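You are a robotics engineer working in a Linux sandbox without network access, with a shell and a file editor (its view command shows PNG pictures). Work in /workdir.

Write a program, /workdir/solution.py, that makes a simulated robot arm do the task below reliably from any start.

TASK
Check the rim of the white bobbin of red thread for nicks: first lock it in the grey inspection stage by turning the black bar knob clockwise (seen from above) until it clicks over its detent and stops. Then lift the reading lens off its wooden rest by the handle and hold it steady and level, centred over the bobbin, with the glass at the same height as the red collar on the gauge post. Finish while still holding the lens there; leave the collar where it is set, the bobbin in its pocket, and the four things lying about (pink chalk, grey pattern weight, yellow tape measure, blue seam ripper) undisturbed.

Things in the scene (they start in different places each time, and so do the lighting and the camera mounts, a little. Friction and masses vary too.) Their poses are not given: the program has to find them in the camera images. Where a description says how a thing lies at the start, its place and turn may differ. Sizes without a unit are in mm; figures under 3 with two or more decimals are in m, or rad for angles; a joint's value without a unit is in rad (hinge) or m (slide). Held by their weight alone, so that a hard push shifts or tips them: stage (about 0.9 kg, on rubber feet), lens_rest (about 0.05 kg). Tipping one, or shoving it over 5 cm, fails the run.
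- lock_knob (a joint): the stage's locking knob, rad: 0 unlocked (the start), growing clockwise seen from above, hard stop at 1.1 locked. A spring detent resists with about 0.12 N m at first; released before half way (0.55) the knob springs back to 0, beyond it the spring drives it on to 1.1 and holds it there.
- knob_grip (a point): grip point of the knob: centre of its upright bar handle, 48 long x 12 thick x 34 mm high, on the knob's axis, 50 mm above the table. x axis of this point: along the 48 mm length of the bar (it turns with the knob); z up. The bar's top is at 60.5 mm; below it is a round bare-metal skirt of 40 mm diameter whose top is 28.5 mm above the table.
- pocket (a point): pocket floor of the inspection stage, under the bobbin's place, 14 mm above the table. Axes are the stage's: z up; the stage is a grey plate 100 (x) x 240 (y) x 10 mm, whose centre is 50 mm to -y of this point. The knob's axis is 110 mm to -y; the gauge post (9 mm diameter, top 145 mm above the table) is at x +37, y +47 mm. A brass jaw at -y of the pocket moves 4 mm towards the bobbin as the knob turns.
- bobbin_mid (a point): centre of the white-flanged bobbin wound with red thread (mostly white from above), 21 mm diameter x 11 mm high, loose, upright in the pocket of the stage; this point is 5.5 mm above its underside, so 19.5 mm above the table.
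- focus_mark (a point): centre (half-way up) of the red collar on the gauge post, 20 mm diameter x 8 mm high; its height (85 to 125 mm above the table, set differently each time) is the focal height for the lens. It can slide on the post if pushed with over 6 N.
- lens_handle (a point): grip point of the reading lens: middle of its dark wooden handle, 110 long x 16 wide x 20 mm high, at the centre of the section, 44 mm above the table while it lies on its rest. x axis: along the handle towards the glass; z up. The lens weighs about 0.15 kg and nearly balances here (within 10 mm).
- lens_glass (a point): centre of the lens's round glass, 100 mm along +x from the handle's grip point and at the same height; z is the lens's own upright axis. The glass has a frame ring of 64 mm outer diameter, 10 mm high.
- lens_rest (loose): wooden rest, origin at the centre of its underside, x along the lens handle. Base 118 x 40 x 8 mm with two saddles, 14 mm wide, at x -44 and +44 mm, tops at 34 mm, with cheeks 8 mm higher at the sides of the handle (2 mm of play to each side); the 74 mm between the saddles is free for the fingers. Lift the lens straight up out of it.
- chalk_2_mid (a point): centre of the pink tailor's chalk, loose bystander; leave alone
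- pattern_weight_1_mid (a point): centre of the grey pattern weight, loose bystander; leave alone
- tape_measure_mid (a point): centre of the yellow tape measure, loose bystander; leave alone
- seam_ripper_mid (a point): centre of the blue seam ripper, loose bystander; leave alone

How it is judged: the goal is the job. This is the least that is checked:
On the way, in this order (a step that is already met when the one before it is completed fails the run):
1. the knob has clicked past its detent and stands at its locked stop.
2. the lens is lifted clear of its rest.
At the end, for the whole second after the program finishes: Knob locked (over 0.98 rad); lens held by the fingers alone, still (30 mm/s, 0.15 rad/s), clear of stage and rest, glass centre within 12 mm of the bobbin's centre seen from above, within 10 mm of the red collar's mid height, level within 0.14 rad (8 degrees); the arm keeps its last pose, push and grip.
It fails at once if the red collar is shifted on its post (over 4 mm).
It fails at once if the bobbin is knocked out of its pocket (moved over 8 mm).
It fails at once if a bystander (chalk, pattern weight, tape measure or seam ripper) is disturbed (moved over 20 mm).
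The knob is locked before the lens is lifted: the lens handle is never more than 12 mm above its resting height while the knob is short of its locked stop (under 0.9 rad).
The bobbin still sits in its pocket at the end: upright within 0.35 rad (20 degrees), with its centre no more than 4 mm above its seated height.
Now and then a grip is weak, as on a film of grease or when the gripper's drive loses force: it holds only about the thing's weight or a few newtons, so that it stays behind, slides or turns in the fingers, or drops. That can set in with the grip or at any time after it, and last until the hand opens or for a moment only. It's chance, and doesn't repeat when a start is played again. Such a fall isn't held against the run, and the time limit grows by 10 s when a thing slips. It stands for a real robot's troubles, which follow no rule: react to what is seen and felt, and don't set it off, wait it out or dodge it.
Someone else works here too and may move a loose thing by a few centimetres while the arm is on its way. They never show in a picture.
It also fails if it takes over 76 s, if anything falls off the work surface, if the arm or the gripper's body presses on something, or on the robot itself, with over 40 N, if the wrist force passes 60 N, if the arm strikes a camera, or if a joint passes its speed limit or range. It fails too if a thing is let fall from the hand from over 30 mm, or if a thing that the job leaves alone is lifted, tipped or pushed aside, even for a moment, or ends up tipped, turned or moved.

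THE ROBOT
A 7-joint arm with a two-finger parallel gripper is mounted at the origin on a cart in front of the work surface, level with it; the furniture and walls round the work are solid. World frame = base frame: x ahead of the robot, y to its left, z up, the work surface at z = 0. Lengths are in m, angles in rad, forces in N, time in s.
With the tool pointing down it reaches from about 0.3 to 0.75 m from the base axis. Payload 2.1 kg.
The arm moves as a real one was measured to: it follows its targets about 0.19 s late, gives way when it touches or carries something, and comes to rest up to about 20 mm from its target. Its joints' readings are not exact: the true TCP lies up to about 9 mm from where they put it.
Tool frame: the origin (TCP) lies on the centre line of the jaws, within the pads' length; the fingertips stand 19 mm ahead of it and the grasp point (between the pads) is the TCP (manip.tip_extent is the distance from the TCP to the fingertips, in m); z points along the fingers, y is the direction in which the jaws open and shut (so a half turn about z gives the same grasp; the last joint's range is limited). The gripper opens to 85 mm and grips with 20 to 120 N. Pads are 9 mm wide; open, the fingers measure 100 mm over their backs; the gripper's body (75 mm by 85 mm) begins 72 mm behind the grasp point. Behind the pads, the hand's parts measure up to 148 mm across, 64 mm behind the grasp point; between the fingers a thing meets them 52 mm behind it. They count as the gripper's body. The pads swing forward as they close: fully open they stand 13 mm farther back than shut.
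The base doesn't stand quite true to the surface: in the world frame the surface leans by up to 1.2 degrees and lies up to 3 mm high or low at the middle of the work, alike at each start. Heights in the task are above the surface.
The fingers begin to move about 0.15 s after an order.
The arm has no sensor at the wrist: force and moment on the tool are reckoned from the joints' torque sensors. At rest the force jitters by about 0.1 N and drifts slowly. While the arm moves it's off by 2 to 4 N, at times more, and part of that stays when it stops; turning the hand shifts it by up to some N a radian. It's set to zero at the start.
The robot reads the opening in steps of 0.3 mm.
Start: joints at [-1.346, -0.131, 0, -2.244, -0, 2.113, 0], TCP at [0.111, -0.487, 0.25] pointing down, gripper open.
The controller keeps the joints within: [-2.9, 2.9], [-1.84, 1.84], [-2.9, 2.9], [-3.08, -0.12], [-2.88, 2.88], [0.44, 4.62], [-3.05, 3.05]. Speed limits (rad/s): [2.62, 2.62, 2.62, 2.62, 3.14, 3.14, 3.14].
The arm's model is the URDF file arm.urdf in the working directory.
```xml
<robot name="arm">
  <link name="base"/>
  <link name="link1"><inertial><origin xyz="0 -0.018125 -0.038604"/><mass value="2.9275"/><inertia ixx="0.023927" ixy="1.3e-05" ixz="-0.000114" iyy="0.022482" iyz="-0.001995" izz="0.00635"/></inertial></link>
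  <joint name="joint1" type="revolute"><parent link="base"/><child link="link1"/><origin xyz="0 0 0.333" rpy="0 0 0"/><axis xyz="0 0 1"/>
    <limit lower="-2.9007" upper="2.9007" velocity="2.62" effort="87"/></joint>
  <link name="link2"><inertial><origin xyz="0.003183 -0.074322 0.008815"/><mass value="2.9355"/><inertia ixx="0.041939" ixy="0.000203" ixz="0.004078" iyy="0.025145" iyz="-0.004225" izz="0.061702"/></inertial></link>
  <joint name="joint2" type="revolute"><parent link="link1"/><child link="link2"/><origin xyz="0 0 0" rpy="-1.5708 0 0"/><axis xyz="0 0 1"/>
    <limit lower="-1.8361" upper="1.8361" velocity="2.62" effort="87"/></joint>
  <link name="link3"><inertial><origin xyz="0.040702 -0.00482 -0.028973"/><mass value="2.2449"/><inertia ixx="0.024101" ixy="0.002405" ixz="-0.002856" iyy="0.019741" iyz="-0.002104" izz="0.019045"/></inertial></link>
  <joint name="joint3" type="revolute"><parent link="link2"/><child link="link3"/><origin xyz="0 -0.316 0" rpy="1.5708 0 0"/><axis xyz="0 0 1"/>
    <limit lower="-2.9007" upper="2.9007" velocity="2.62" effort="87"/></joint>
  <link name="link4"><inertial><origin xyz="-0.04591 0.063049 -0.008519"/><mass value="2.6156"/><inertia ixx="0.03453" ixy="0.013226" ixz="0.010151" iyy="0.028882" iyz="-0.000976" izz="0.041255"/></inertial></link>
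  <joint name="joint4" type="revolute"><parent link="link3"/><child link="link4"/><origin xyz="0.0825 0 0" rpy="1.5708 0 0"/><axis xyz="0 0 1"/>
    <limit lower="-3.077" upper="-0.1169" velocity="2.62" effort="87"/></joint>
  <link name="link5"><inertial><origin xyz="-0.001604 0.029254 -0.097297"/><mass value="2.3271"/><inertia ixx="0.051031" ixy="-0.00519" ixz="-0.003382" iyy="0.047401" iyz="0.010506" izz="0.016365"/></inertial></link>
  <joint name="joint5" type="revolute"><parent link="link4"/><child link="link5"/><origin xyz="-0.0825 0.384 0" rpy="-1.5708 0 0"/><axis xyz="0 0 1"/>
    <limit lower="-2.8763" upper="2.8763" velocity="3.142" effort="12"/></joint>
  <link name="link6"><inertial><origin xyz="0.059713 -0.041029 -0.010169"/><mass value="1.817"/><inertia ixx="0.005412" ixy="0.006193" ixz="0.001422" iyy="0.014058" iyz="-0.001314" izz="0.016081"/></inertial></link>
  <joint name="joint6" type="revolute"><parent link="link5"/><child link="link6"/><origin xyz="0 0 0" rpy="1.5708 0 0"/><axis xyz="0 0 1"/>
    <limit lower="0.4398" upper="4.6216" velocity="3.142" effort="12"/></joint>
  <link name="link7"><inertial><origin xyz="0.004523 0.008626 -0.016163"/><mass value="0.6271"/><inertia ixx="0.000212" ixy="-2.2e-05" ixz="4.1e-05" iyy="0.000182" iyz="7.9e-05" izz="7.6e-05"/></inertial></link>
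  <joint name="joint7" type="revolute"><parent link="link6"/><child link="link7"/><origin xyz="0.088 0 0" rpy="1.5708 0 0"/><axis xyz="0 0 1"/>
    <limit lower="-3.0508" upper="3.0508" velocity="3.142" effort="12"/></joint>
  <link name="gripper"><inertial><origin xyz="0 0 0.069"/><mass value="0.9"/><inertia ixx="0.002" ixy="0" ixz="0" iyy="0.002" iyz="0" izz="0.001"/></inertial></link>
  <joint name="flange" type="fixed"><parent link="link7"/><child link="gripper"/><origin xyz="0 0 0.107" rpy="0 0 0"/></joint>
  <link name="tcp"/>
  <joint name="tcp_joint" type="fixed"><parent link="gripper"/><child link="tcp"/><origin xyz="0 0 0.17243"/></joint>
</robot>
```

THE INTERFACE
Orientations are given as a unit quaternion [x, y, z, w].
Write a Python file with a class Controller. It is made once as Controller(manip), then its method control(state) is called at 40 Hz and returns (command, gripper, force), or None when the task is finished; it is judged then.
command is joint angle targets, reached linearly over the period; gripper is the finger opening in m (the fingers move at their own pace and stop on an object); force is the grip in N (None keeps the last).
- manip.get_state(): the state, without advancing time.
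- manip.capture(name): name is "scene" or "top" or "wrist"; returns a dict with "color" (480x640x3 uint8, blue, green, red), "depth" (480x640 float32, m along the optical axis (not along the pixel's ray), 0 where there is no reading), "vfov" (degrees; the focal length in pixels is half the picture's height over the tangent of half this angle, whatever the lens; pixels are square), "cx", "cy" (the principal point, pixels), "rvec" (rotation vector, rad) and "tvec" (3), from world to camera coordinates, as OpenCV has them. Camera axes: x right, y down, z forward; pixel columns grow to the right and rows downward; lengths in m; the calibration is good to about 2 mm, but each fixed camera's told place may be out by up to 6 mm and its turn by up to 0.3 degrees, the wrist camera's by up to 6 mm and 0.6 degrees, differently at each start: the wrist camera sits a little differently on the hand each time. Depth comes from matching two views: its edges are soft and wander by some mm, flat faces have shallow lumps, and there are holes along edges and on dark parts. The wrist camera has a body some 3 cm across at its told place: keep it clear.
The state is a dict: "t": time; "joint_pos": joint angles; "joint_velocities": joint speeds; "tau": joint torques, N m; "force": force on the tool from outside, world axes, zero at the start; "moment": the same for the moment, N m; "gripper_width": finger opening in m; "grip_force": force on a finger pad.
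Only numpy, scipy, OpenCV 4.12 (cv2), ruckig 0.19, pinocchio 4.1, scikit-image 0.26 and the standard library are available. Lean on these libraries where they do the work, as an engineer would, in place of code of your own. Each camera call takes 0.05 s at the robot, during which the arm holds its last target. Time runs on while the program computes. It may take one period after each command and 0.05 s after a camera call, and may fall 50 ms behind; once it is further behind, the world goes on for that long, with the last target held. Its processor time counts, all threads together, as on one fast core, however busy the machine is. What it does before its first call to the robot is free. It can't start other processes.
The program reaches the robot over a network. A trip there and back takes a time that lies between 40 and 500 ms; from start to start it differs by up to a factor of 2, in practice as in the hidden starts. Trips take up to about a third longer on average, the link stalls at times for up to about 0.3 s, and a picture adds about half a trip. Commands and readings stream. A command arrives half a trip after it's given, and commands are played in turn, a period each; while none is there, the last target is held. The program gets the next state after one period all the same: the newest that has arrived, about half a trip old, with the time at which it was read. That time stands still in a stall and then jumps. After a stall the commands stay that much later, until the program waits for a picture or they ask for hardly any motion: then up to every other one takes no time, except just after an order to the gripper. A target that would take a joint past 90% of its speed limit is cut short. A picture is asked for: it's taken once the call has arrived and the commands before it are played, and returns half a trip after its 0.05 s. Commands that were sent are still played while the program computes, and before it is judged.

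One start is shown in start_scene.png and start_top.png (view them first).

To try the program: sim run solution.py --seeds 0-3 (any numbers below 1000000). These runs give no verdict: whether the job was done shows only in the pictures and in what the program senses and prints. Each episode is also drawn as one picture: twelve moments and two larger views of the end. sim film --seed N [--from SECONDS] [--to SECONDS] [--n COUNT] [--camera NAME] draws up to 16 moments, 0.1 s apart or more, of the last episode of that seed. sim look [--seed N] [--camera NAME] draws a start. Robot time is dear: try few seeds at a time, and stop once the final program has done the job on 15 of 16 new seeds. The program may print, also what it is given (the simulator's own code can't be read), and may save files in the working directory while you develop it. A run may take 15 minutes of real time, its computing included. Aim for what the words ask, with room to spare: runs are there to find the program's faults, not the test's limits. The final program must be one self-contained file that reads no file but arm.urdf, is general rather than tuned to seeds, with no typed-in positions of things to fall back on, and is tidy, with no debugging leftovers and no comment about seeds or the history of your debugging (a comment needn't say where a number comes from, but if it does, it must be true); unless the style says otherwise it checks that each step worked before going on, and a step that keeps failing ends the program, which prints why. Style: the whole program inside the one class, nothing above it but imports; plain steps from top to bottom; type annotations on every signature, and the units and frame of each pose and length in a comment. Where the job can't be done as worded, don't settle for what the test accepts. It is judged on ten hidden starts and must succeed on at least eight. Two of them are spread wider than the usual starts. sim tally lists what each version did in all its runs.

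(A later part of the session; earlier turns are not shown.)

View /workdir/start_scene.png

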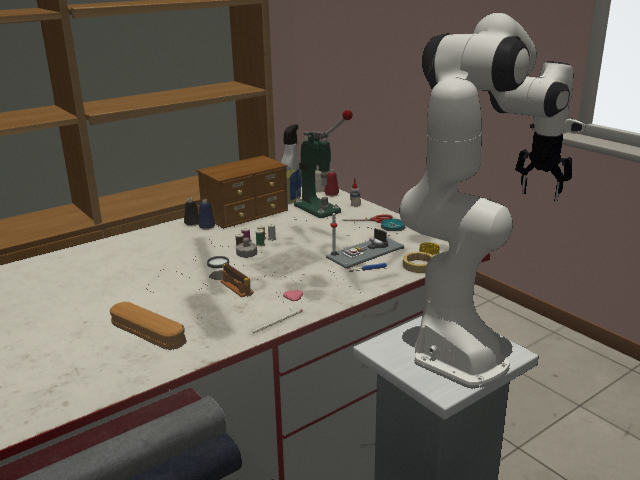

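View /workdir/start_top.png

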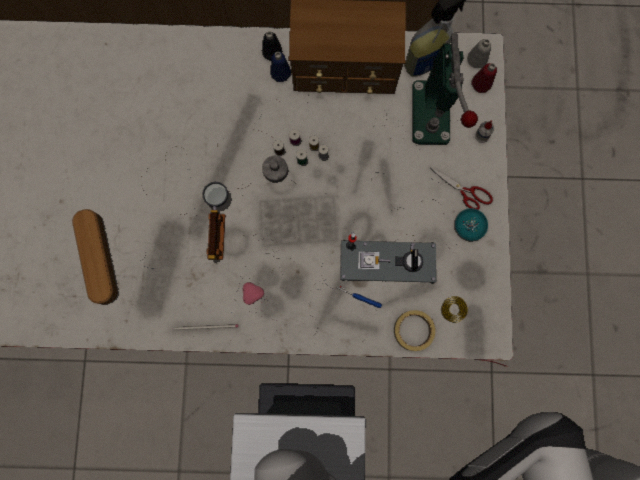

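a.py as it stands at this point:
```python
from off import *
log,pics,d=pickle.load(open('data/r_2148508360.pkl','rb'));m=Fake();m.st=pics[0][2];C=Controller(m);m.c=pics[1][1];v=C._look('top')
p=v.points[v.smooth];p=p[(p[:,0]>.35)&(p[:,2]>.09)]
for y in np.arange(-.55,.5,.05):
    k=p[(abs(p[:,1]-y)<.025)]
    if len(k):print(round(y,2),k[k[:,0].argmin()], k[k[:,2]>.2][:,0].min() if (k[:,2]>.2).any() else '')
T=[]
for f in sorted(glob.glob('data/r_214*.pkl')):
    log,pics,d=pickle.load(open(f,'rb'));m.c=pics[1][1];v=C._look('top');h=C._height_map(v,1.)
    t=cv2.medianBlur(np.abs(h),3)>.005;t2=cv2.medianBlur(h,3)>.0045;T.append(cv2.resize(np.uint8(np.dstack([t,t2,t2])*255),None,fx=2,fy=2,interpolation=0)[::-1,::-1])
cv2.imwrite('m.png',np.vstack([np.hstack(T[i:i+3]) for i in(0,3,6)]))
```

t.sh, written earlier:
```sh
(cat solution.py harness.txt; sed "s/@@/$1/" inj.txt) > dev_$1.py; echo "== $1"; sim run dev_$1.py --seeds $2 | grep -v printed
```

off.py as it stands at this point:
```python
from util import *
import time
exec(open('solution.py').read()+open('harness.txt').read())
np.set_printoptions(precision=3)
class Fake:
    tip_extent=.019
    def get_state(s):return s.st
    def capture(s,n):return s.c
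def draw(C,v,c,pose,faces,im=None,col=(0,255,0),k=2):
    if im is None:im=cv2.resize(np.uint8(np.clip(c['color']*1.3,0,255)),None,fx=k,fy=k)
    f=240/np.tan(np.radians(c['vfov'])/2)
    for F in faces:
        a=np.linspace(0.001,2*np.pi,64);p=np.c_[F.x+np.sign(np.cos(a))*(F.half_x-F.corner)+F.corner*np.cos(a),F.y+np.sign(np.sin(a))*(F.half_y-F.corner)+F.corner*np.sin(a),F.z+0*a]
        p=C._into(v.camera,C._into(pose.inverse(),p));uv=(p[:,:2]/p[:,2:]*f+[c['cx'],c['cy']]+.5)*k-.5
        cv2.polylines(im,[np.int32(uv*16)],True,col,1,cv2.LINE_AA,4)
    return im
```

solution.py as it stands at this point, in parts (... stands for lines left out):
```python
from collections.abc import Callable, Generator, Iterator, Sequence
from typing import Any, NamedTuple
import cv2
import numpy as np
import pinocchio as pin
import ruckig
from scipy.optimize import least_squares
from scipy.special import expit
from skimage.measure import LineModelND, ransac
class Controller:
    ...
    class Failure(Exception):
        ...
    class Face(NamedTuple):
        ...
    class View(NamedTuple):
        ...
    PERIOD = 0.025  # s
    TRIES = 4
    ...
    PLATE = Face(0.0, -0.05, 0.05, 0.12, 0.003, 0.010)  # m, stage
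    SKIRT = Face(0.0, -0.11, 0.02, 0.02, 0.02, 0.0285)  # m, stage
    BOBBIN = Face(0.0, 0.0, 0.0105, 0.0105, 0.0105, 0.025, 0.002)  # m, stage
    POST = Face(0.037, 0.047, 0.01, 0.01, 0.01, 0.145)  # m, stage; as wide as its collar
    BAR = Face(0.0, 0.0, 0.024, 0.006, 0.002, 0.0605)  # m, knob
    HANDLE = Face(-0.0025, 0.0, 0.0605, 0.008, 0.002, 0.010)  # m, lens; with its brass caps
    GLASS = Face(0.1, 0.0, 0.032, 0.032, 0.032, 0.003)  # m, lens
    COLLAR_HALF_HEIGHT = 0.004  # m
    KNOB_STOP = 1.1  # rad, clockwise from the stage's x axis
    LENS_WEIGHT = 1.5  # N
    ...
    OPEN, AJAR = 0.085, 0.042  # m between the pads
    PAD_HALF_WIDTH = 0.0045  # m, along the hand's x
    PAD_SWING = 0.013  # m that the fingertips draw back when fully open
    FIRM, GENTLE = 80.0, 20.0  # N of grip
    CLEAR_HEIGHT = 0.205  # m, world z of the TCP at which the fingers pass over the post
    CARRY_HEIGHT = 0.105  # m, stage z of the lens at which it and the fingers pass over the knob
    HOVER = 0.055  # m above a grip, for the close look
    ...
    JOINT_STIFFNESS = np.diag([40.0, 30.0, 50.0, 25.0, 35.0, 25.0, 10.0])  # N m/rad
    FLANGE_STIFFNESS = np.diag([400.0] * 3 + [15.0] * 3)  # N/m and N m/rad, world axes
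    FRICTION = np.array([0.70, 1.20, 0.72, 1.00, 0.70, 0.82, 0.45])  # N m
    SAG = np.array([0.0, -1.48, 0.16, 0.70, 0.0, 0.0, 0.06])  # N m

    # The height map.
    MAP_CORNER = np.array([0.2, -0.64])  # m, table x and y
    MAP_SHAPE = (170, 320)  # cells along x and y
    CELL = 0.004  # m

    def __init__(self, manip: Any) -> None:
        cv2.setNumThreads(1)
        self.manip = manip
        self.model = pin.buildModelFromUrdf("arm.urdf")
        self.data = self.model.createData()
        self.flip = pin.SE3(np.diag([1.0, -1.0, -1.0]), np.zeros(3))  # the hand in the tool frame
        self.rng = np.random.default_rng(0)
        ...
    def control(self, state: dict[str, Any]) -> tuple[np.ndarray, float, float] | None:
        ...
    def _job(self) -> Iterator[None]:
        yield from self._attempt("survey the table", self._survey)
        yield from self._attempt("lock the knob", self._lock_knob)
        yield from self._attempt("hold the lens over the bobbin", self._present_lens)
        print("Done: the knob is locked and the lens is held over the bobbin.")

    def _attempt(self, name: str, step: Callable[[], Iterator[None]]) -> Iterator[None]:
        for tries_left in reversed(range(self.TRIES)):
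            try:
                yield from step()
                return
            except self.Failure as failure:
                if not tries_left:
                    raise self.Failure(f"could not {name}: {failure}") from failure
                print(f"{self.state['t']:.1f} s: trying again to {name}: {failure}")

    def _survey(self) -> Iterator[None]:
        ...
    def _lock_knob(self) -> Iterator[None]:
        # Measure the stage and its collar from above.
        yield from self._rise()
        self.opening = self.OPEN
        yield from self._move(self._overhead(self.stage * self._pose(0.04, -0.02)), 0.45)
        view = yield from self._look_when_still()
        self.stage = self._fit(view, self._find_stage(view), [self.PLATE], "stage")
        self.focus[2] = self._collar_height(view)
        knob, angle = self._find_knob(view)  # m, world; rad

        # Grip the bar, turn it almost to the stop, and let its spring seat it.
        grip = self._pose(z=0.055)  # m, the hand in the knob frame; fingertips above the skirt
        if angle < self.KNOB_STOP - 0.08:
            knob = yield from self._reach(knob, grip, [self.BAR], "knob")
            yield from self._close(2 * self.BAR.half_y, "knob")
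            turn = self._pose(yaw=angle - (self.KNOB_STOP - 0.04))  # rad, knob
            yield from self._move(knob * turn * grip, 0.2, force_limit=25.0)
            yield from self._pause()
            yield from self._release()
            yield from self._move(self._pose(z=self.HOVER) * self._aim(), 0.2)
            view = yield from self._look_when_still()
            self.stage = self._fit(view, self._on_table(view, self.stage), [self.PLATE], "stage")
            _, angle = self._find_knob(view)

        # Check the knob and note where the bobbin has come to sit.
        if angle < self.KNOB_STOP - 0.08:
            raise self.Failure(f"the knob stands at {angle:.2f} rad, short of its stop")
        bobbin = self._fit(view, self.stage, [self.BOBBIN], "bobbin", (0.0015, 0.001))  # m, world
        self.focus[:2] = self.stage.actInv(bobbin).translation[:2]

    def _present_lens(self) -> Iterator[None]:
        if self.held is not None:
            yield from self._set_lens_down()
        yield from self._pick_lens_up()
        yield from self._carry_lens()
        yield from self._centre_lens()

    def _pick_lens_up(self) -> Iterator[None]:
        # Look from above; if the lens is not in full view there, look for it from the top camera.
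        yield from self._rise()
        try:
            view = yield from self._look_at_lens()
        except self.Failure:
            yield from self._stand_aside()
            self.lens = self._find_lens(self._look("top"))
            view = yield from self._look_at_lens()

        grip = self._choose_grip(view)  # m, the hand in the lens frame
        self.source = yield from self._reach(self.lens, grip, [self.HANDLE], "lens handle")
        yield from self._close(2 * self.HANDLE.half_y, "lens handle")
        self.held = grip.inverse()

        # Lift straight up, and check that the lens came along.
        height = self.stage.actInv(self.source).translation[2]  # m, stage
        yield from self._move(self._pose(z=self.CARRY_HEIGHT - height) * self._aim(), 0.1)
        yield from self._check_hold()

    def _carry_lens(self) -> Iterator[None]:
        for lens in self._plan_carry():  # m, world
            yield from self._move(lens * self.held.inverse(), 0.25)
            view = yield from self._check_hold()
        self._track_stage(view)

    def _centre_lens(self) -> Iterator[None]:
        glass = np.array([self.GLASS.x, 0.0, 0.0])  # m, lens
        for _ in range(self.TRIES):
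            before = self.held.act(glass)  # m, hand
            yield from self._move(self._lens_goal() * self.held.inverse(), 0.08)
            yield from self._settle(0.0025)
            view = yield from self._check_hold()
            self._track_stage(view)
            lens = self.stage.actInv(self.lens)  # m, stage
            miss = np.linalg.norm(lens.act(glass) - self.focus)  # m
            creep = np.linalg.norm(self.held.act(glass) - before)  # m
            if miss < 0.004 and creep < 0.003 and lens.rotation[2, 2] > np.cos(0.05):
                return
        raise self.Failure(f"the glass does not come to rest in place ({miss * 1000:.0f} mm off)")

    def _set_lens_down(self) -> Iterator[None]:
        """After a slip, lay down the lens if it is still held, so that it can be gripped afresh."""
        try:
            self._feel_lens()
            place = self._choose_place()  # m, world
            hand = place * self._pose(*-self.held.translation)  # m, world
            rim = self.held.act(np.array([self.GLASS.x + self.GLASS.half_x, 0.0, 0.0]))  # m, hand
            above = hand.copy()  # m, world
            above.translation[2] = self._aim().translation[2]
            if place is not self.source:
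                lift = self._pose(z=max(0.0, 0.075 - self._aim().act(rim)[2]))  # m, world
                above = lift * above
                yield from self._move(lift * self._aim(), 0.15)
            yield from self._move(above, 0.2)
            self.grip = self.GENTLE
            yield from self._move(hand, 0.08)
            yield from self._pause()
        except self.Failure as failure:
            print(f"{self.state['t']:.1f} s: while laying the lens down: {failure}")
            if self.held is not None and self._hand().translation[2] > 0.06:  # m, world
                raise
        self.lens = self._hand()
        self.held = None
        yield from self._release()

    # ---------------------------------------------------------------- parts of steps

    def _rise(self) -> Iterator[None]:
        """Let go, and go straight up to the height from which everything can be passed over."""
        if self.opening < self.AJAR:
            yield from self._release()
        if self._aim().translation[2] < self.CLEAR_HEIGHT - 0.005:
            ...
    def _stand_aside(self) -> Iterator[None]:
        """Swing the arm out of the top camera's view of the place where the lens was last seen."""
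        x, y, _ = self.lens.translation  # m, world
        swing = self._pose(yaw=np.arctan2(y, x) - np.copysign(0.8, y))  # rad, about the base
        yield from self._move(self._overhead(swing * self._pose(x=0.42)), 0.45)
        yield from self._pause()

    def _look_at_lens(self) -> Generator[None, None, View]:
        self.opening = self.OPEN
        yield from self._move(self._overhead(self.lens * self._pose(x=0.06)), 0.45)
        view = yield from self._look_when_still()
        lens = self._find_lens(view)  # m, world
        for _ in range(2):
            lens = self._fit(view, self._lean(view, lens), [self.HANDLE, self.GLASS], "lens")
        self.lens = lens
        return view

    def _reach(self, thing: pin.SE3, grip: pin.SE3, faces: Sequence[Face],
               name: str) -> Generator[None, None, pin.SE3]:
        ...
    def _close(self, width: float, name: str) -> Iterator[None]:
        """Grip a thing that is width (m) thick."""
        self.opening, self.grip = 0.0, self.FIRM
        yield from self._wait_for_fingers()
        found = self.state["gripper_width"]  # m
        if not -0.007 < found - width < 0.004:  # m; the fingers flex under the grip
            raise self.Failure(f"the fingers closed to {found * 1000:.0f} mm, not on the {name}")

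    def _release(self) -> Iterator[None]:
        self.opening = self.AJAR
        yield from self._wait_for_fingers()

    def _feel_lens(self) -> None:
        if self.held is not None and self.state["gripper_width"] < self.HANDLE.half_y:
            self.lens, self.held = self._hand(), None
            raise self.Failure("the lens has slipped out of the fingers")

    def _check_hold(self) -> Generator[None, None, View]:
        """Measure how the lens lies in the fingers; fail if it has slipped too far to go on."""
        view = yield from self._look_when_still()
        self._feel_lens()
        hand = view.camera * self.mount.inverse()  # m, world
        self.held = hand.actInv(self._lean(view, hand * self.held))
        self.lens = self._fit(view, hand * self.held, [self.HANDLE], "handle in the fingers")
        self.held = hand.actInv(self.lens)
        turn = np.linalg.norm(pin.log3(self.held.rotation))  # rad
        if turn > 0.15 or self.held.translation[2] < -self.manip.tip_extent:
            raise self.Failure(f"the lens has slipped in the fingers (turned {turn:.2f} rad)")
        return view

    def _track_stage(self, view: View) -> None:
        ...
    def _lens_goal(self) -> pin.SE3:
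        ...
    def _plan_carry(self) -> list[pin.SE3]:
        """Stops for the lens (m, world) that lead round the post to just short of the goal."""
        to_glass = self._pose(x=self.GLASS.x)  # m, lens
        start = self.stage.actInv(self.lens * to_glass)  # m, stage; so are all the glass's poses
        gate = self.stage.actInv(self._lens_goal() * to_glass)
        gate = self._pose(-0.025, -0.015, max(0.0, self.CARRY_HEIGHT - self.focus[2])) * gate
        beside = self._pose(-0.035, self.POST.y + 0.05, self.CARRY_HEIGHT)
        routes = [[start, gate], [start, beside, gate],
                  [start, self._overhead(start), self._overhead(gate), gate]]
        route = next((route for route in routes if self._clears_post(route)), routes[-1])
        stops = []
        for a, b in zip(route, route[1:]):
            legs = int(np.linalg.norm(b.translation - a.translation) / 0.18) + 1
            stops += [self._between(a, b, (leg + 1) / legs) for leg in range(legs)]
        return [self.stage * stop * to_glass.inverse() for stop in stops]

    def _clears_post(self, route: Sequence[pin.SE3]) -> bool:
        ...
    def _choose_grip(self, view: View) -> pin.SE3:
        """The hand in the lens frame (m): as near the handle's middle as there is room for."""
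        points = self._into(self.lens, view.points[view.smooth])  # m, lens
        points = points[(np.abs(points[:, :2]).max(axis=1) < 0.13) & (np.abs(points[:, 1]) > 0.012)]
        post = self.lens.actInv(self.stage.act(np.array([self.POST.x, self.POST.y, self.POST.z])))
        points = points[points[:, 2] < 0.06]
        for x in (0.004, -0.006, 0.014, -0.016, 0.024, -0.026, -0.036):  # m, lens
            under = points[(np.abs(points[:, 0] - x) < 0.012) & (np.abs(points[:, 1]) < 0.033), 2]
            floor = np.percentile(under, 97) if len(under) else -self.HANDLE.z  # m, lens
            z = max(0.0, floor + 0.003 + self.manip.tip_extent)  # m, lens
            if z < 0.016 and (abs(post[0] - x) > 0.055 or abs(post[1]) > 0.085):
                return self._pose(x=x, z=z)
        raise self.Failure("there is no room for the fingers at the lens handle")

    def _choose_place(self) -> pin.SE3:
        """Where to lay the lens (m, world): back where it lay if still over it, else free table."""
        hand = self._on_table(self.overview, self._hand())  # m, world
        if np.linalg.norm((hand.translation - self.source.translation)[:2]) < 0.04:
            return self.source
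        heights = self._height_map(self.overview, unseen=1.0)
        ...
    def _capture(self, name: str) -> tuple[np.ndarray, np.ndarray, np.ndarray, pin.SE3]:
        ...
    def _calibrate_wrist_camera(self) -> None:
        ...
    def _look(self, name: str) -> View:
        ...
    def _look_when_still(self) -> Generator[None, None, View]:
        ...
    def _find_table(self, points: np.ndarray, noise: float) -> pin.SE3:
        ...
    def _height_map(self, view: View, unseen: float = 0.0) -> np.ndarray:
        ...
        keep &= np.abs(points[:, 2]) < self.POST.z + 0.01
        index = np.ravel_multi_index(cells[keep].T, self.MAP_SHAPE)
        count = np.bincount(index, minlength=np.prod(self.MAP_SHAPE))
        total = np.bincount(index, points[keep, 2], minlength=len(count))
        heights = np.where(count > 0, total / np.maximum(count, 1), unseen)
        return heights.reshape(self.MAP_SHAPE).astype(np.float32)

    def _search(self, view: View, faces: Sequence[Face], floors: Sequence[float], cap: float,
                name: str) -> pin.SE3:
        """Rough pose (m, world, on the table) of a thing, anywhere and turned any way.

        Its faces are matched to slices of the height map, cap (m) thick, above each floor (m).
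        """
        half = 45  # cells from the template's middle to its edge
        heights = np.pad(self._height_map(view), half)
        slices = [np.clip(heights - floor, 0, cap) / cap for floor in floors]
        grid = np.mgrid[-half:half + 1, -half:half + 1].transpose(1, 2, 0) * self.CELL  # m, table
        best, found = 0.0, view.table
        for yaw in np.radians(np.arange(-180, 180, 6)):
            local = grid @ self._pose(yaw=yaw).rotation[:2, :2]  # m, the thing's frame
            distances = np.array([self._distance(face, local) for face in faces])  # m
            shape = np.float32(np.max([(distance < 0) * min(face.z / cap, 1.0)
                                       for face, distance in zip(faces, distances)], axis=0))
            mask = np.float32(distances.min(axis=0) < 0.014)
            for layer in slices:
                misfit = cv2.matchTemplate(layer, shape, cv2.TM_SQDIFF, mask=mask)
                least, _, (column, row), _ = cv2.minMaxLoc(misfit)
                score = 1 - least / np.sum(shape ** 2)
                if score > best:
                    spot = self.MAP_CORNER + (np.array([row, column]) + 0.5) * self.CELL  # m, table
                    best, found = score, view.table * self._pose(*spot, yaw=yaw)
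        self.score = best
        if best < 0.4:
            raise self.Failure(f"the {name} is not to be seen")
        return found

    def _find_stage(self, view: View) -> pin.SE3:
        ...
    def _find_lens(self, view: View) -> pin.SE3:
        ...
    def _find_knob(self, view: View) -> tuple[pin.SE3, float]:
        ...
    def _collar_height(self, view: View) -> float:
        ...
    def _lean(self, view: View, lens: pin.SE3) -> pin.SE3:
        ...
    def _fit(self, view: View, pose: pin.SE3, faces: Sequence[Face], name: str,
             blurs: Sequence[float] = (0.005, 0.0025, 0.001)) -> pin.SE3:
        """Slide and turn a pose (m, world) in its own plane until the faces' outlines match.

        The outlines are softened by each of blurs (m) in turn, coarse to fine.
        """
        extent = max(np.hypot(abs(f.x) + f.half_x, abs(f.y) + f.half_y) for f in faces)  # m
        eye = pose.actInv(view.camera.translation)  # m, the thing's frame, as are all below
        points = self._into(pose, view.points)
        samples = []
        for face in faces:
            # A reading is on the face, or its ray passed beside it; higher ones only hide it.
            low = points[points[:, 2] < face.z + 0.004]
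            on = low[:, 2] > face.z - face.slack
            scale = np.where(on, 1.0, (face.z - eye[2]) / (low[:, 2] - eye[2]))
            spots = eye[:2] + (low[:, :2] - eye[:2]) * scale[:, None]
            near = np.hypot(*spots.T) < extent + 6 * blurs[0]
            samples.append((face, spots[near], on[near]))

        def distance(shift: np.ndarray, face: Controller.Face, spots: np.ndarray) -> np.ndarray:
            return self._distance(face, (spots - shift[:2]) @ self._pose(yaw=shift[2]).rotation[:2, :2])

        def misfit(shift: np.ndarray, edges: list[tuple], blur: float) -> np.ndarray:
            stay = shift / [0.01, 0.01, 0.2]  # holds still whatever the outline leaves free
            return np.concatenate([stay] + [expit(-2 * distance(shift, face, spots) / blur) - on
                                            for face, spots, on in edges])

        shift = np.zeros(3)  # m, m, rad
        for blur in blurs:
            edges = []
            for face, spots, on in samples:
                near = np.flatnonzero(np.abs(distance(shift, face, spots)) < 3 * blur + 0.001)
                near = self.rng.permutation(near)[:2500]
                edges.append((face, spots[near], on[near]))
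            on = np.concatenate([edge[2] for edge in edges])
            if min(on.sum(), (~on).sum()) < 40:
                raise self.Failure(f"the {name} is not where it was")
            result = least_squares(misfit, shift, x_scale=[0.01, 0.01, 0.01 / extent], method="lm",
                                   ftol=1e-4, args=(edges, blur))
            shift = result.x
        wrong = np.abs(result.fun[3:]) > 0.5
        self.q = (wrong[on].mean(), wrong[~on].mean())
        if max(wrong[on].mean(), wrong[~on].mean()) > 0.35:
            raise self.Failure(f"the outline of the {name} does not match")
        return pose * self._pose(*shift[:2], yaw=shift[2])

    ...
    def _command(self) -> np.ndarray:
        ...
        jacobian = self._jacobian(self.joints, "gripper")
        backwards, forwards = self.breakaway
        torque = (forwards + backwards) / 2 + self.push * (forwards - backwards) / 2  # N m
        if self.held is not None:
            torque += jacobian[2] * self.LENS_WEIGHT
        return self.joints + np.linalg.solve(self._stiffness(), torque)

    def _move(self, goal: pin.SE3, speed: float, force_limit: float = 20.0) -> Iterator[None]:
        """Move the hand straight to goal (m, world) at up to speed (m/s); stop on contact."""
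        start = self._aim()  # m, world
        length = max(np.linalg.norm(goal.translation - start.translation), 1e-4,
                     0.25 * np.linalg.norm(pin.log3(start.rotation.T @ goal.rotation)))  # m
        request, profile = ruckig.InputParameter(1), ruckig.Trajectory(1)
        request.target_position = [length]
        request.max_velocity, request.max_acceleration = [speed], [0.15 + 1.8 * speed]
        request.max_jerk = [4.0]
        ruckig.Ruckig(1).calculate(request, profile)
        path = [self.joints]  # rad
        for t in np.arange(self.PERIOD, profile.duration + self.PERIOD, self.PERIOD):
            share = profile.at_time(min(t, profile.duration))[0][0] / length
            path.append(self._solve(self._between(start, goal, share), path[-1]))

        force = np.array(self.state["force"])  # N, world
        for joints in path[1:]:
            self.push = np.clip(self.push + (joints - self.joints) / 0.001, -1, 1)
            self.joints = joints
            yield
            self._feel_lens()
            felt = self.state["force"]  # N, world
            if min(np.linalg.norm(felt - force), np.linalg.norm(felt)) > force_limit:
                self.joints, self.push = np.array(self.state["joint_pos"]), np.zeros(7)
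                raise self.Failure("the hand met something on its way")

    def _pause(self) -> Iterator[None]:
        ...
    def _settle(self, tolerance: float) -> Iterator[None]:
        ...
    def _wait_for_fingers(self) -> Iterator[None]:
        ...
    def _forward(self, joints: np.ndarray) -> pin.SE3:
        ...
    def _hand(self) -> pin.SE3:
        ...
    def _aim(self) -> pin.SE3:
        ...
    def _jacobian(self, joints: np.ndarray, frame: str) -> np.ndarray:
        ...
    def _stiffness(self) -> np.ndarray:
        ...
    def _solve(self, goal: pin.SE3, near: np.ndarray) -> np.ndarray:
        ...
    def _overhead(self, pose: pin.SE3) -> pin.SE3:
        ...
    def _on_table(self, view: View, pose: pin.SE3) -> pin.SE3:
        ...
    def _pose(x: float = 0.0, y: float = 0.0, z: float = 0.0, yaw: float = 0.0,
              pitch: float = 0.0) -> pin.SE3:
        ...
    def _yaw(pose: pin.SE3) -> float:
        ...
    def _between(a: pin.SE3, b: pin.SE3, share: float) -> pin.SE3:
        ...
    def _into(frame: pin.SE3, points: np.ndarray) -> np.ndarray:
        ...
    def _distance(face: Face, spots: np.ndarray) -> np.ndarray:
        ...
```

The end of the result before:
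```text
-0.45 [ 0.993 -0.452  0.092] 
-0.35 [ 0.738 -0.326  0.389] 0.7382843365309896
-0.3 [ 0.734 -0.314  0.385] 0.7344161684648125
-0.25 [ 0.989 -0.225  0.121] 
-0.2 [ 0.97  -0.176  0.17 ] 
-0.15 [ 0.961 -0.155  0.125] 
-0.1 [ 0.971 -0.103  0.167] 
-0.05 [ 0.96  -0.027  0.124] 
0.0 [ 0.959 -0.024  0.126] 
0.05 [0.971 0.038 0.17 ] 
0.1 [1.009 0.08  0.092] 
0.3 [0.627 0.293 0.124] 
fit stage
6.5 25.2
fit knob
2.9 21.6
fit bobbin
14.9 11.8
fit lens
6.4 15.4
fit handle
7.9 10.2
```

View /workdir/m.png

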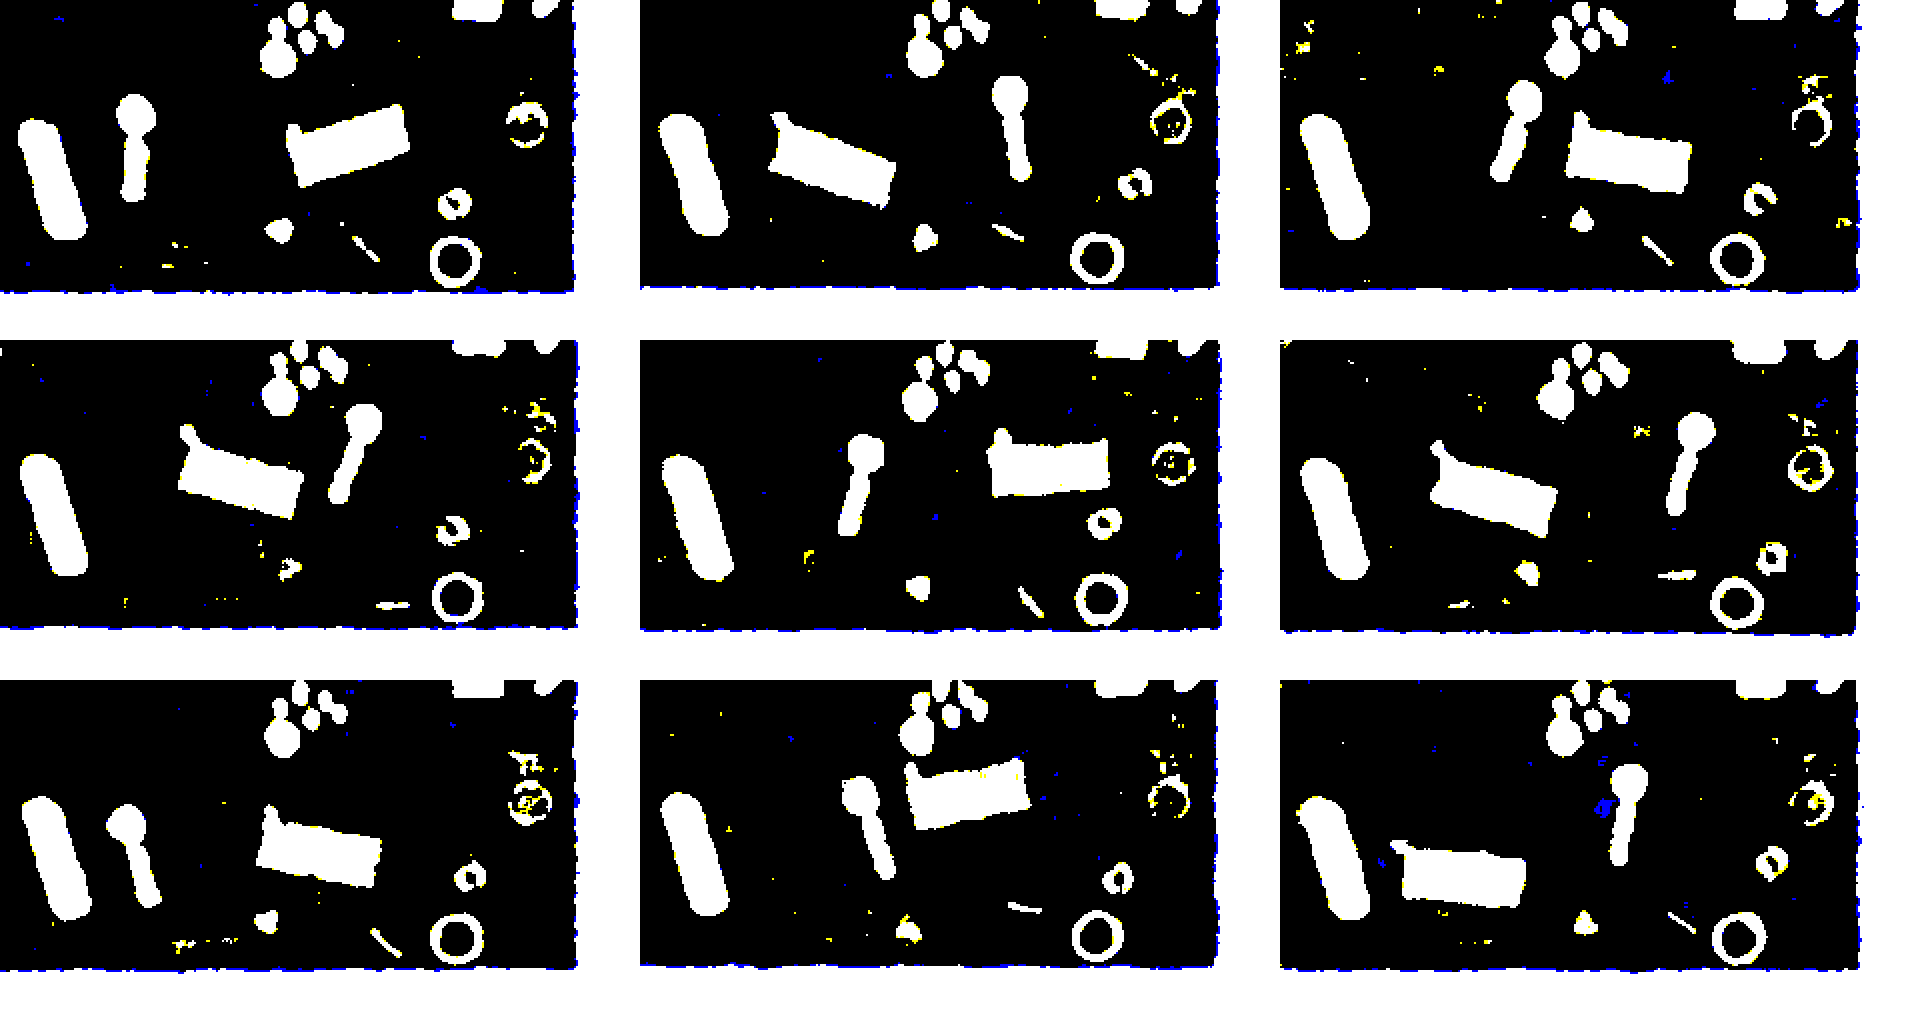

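```bash
cd /workdir; cp solution.py v1.py; cat > ed.py <<'E'
import re
s=open('solution.py').read()
def rep(a,b):
    global s
    assert s.count(a)==1,(s.count(a),a); s=s.replace(a,b)
def fn(name,new):
    global s
    m=re.search(r'    def %s\(.*?(?=\n    (def |# ---|@static))'%name,s,re.S); s=s[:m.start()]+new.strip('\n')+'\n'+s[m.end():]
def save(): open('solution.py','w').write(s)
E
cat > e1.py <<'E'
from ed import *
rep('''trying again to {name}: {failure}")
''','''trying again to {name}: {failure}")
                yield from self._pause()
''')
rep('''        yield from self._rise()
        self.opening = self.OPEN
        yield from self._move(self._overhead(self.stage * self._pose(0.04, -0.02)), 0.45)
''','''        yield from self._fly_over(self.stage * self._pose(0.04, -0.02))
''')
fn('_present_lens','''
    def _present_lens(self) -> Iterator[None]:
        if self.held is not None and not self._fingers_empty():
            yield from self._set_lens_down()
        self.held = None
        yield from self._pick_lens_up()
        yield from self._carry_lens()
        yield from self._centre_lens()
''')
fn('_pick_lens_up','''
    def _pick_lens_up(self) -> Iterator[None]:
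        # Look from above; if the lens is not in full view there, look for it with the top camera.
        try:
            view = yield from self._look_at_lens()
        except self.Failure:
            yield from self._stand_aside()
            self.lens = self._find_lens(self._look("top"))
            view = yield from self._look_at_lens()

        # Grip the handle.
        grip = self._choose_grip(view)  # m, the hand in the lens frame
        self.source = yield from self._reach(self.lens, grip, [self.HANDLE], "lens handle")
        yield from self._close(2 * self.HANDLE.half_y, "lens handle")
        self.held = grip.inverse()
        self._measure_hold(self._look("wrist"))

        # Lift straight up, and check that the lens came along unmoved.
        height = self.source.translation[2] - self.stage.translation[2]  # m above the table
        yield from self._move(self._pose(z=self.CARRY_HEIGHT - height) * self._aim(), 0.1)
        slip = self._measure_hold((yield from self._look_when_still()))  # m
        if slip > self.SLIP:
            raise self.Failure(f"the lens slipped by {slip * 1000:.0f} mm as it was lifted")
''')
fn('_carry_lens','''
    def _carry_lens(self) -> Iterator[None]:
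        slipping = False
        for lens in self._plan_carry():  # m, world
            yield from self._move(lens * self.held.inverse(), 0.25)
            view = yield from self._look_when_still()
            slipped = self._measure_hold(view) > self.SLIP
            if slipping and slipped:
                raise self.Failure("the lens keeps slipping in the fingers")
            slipping = slipped
        self._track_stage(view)
''')
fn('_centre_lens','''
    def _centre_lens(self) -> Iterator[None]:
        for _ in range(self.TRIES):
            yield from self._move(self._lens_goal() * self.held.inverse(), 0.08)
            yield from self._settle(0.0025)
            view = yield from self._look_when_still()
            slip = self._measure_hold(view)  # m
            self._track_stage(view)
            glass = self.stage.actInv(self.lens * self._pose(x=self.GLASS.x))  # m, stage
            miss = np.linalg.norm(glass.translation - self.focus)  # m
            yield
            self._feel_lens()
            if miss < 0.004 and slip < 0.003 and glass.rotation[2, 2] > np.cos(0.05):
                return
        raise self.Failure(f"the glass does not come to rest in place ({miss * 1000:.0f} mm off)")
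''')
fn('_set_lens_down','''
    def _set_lens_down(self) -> Iterator[None]:
        """Lay down a lens that has slipped in the fingers, so that it can be gripped afresh."""
        # Put it back if it is still over where it lay; else take it, hanging, to free table.
        place = self.source  # m, world
        if np.linalg.norm((self._aim().translation - place.translation)[:2]) > 0.04:
            glass = self._aim().act(np.array([self.GLASS.x, 0.0, 0.0]))  # m, world
            away = (glass - self._post())[:2]  # m, world
            away *= max(0.0, 0.095 / np.linalg.norm(away) - 1)
            raised = self._overhead(self._pose(*away) * self._aim(), self.HANG_HEIGHT)  # m, world
            place = self._find_free_place(raised)
            yield from self._move(raised, 0.12)
            yield from self._move(self._overhead(place, self.HANG_HEIGHT), 0.25)
            self._locate_held_lens((yield from self._look_when_still()))

        # Land its lower end first, and let it swing level about that end under a gentle grip.
        x, _, z = self.held.inverse().translation  # m, the TCP in the lens frame
        hand = place * self._pose(x=x, z=max(0.0, z))  # m, world
        along, _, rise = self.held.rotation[:, 0]
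        end = self.GLASS.x + self.GLASS.half_x if rise < 0 else -self.HANDLE.half_x  # m, lens
        yield from self._move(hand * self._pose(x=end * (1 - along), z=0.015 - end * rise), 0.12)
        self.grip = self.GENTLE
        yield from self._move(hand, 0.08)
        yield from self._settle(0.003)
        self.held = None
        yield from self._release()
''')
fn('_rise','''
    def _fly_over(self, pose: pin.SE3) -> Iterator[None]:
        """Take the empty hand straight up, then open and across to above a pose (m, world)."""
        if self.opening < self.AJAR:
            yield from self._release()
        if self._aim().translation[2] < self.CLEAR_HEIGHT - 0.005:
            yield from self._move(self._overhead(self._aim(), self.CLEAR_HEIGHT), 0.3)
        self.opening = self.OPEN
        start, end = self._aim().translation[:2], pose.translation[:2]  # m, world
        middle = (start + end) / 2  # m, world
        radius = min(0.45, np.linalg.norm(start), np.linalg.norm(end))  # m to keep from the base
        bow = middle * max(0.0, radius / np.linalg.norm(middle) - 1)  # m, world
        yield from self._move(self._overhead(pose, self.CLEAR_HEIGHT), 0.45, bow=bow)
''')
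rep("yield from self._move(self._overhead(swing * self._pose(x=0.42)), 0.45)","yield from self._fly_over(swing * self._pose(x=0.42))")
rep('''        self.opening = self.OPEN
        yield from self._move(self._overhead(self.lens * self._pose(x=0.06)), 0.45)
''','''        yield from self._fly_over(self.lens * self._pose(x=0.05))
''')
rep('''not on the {name}")
''','''not on the {name}")
        if self.state["grip_force"] < self.GENTLE / 2:
            raise self.Failure(f"the grip on the {name} is weak")
''')
fn('_feel_lens','''
    def _fingers_empty(self) -> bool:
        return self.state["gripper_width"] < self.HANDLE.half_y

    def _feel_lens(self) -> None:
        """Keep track of a carried lens; fail if the fingers have lost it."""
        if self.held is not None:
            self.lens = self._hand() * self.held
            if self._fingers_empty():
                self.held = None
                raise self.Failure("the lens has slipped out of the fingers")
''')
fn('_check_hold','''
    def _locate_held_lens(self, view: View) -> None:
        hand = view.camera * self.mount.inverse()  # m, world
        self.lens = self._lean(view, hand * self._pose(x=self.held.translation[0]))
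        self.lens = self._fit(view, self.lens, [self.HANDLE], "handle in the fingers")
        self.held = hand.actInv(self.lens)

    def _measure_hold(self, view: View) -> float:
        """How far the glass has shifted in the hand since the last look (m); fails if too far."""
        glass = np.array([self.GLASS.x, 0.0, 0.0])  # m, lens
        before = self.held.act(glass)  # m, hand
        self._locate_held_lens(view)
        turn = np.linalg.norm(pin.log3(self.held.rotation))  # rad
        if turn > 0.3:
            raise self.Failure(f"the lens has turned in the fingers by {turn:.2f} rad")
        if self.held.translation[2] < -self.manip.tip_extent:
            raise self.Failure("the lens has slid down to the fingertips")
        return float(np.linalg.norm(self.held.act(glass) - before))
''')
rep('''        routes = [[start, gate], [start, beside, gate],
                  [start, self._overhead(start), self._overhead(gate), gate]]
''','''        over = [self._overhead(pose, self.CLEAR_HEIGHT) for pose in (start, gate)]
        routes = [[start, gate], [start, beside, gate], [start, *over, gate]]
''')
rep("post = self.lens.actInv(self.stage.act(np.array([self.POST.x, self.POST.y, self.POST.z])))\n        points = points[points[:, 2] < 0.06]\n","post = self.lens.actInv(self._post())  # m, lens\n")
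rep("points = points[(np.abs(points[:, :2]).max(axis=1) < 0.13) & (np.abs(points[:, 1]) > 0.012)]","points = points[(np.abs(np.abs(points[:, 1]) - 0.023) < 0.01) & (points[:, 2] < 0.08)]")
rep("under = points[(np.abs(points[:, 0] - x) < 0.012) & (np.abs(points[:, 1]) < 0.033), 2]","under = points[np.abs(points[:, 0] - x) < 0.012, 2]  # m, lens; beneath the fingers")
fn('_choose_place','''
    def _find_free_place(self, start: pin.SE3) -> pin.SE3:
        """The nearest bare table to let go of the lens, straight on from start (both m, world)."""
        heights = cv2.medianBlur(self._height_map(self.overview, unseen=1.0), 3)  # m, table
        _, patches, sizes, _ = cv2.connectedComponentsWithStats(np.uint8(heights > 0.005))
        taken = (patches > 0) & (sizes[patches, cv2.CC_STAT_AREA] > 7)
        yaw = self._yaw(start)  # rad, world
        footprint = self._stencil([self.HANDLE, self.GLASS], yaw).min(axis=0) < 0.035
        free = cv2.dilate(np.uint8(taken), np.uint8(footprint)) == 0
        spots = self.MAP_CORNER + (2 * np.argwhere(free[::2, ::2]) + 0.5) * self.CELL  # m, table
        spots = spots[np.abs(np.linalg.norm(spots, axis=1) - 0.52) < 0.15]
        to_glass = self._pose(x=self.GLASS.x)  # m, lens
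        z = self.stage.translation[2] + self.manip.tip_extent + 0.004  # m, world
        for spot in spots[np.argsort(np.linalg.norm(spots - start.translation[:2], axis=1))]:
            place = self._pose(*spot, z, yaw)  # m, world
            if self._clears_post([self.stage.actInv(pose * to_glass) for pose in (start, place)]):
                return place
        raise self.Failure("there is no free place to lay the lens")
''')
rep('''    def _search(self''','''    def _stencil(self, faces: Sequence[Face], yaw: float) -> np.ndarray:
        """For each face of a thing turned by yaw (rad, table), the cells' distances from it (m)."""
        cells = np.indices([2 * self.STENCIL + 1] * 2).transpose(1, 2, 0) - self.STENCIL
        spots = cells * self.CELL @ self._pose(yaw=yaw).rotation[:2, :2]  # m, the thing's frame
        return np.array([self._distance(face, spots) for face in faces])

    def _search(self''')
rep('''        half = 45  # cells from the template's middle to its edge
        heights = np.pad(self._height_map(view), half)
''','''        heights = np.pad(self._height_map(view), self.STENCIL)  # m, table
''')
rep('''        grid = np.mgrid[-half:half + 1, -half:half + 1].transpose(1, 2, 0) * self.CELL  # m, table
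''','')
rep('''            local = grid @ self._pose(yaw=yaw).rotation[:2, :2]  # m, the thing's frame
            distances = np.array([self._distance(face, local) for face in faces])  # m
''','''            distances = self._stencil(faces, yaw)  # m
''')
rep('''    CELL = 0.004  # m
''','''    CELL = 0.004  # m
    STENCIL = 46  # cells from a thing's origin to the edge of its template
''')
rep('''    HOVER =''','''    HANG_HEIGHT = 0.18  # m, world z of the TCP at which a lens hanging askew passes over the knob
    SLIP = 0.006  # m that the glass may shift in the hand before it counts as slipping
    HOVER =''')
rep('''    def _move(self, goal: pin.SE3, speed: float, force_limit: float = 20.0) -> Iterator[None]:
        """Move the hand straight to goal (m, world) at up to speed (m/s); stop on contact."""
''','''    def _move(self, goal: pin.SE3, speed: float, force_limit: float = 20.0,
              bow: Sequence[float] = (0.0, 0.0)) -> Iterator[None]:
        """Move the hand to goal (m, world) at up to speed (m/s); stop at force_limit (N).

        The way is straight, unless bow (m, world x and y) bends its middle aside.
        """
''')
rep('''            path.append(self._solve(self._between(start, goal, share), path[-1]))
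''','''            aside = self._pose(*np.multiply(bow, 4 * share * (1 - share)))  # m, world
            path.append(self._solve(aside * self._between(start, goal, share), path[-1]))
''')
fn('_overhead','''
    def _post(self) -> np.ndarray:
        """The gauge post's axis at the carrying height (m, world)."""
        return self.stage.act(np.array([self.POST.x, self.POST.y, self.CARRY_HEIGHT]))

    def _overhead(self, pose: pin.SE3, z: float) -> pin.SE3:
        """The level pose at height z above a pose (m, all in world or all in stage)."""
        return self._pose(*pose.translation[:2], z, self._yaw(pose))
''')
rep("np.abs(result.fun[3:]) > 0.5","np.abs(result.fun[3:]) > 0.85")
rep("wrong[~on].mean()) > 0.35","wrong[~on].mean()) > 0.25")
save()
E
python e1.py; python - <<'E'
s=open('harness.txt').read();i=s.index('    def _check_hold')
open('harness.txt','w').write(s[:i]+'''    def _locate_held_lens(s,v):
        super()._locate_held_lens(v); s.say('held',P(s.held),s.state['gripper_width'],s.state['grip_force'])
''')
s=open('inj.txt').read();i=s.index('    def _check_hold');j=s.index('    def _centre')
s=s[:i]+'''    def _carry_lens(s):
        if s.n is None and s.MODE in('mid','turn'): s.n=-30
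        if s.n is None and s.MODE=='late': s.n=-110
        if s.n is None and s.MODE=='early': s.n=-14
        yield from super()._carry_lens()
'''+s[j:]
s=s.replace("x=-.008","x=-.012").replace("WID=.0155","WID=.0158").replace("s.MODE=='stay' and s.n is None","s.MODE in('stay','turnlift') and s.n is None").replace("s.n=-45","s.n=-25 if s.MODE=='turnend' else -45")
open('inj.txt','w').write(s)
E
sh t.sh end 4; sh t.sh turn 7
```

```text
== end
seed 4: ran (55.21 s, 5.28 s of it while the program computed)
  peaks (forces smoothed over 0.04 s; joint_speed as a share of its limit): {'wrist_N': 3.85, 'joint_speed': 0.66}
    33.8 s: trying again to hold the lens over the bobbin: the lens handle is not where it should be
    Done: the knob is locked and the lens is held over the bobbin.
    END t=53.0 2179404218 focus [  0.1  -0.9 121.6] miss [ 0.1 -0.6  0.3] held [ -6.3  -0.8 -11.3] [-0.  -1.3  0. ] knob 1.102 grip 84
seed 4 drawn, picture: /workdir/pics/film_20_4.png
1 run
== turn
seed 7: ran (35.1 s, 3.78 s of it while the program computed)
  peaks (forces smoothed over 0.04 s; joint_speed as a share of its limit): {'wrist_N': 6.06, 'joint_speed': 0.39}
    Done: the knob is locked and the lens is held over the bobbin.
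    END t=33.0 2180149510 focus [ 0.1 -0.3 84.8] miss [ 0.7 -1.6  3.5] held [ 9.7 -0.7  1.8] [-0.   0.4 -0.4] knob 1.098 grip 5
seed 7 drawn, picture: /workdir/pics/film_21_7.png
1 run
```

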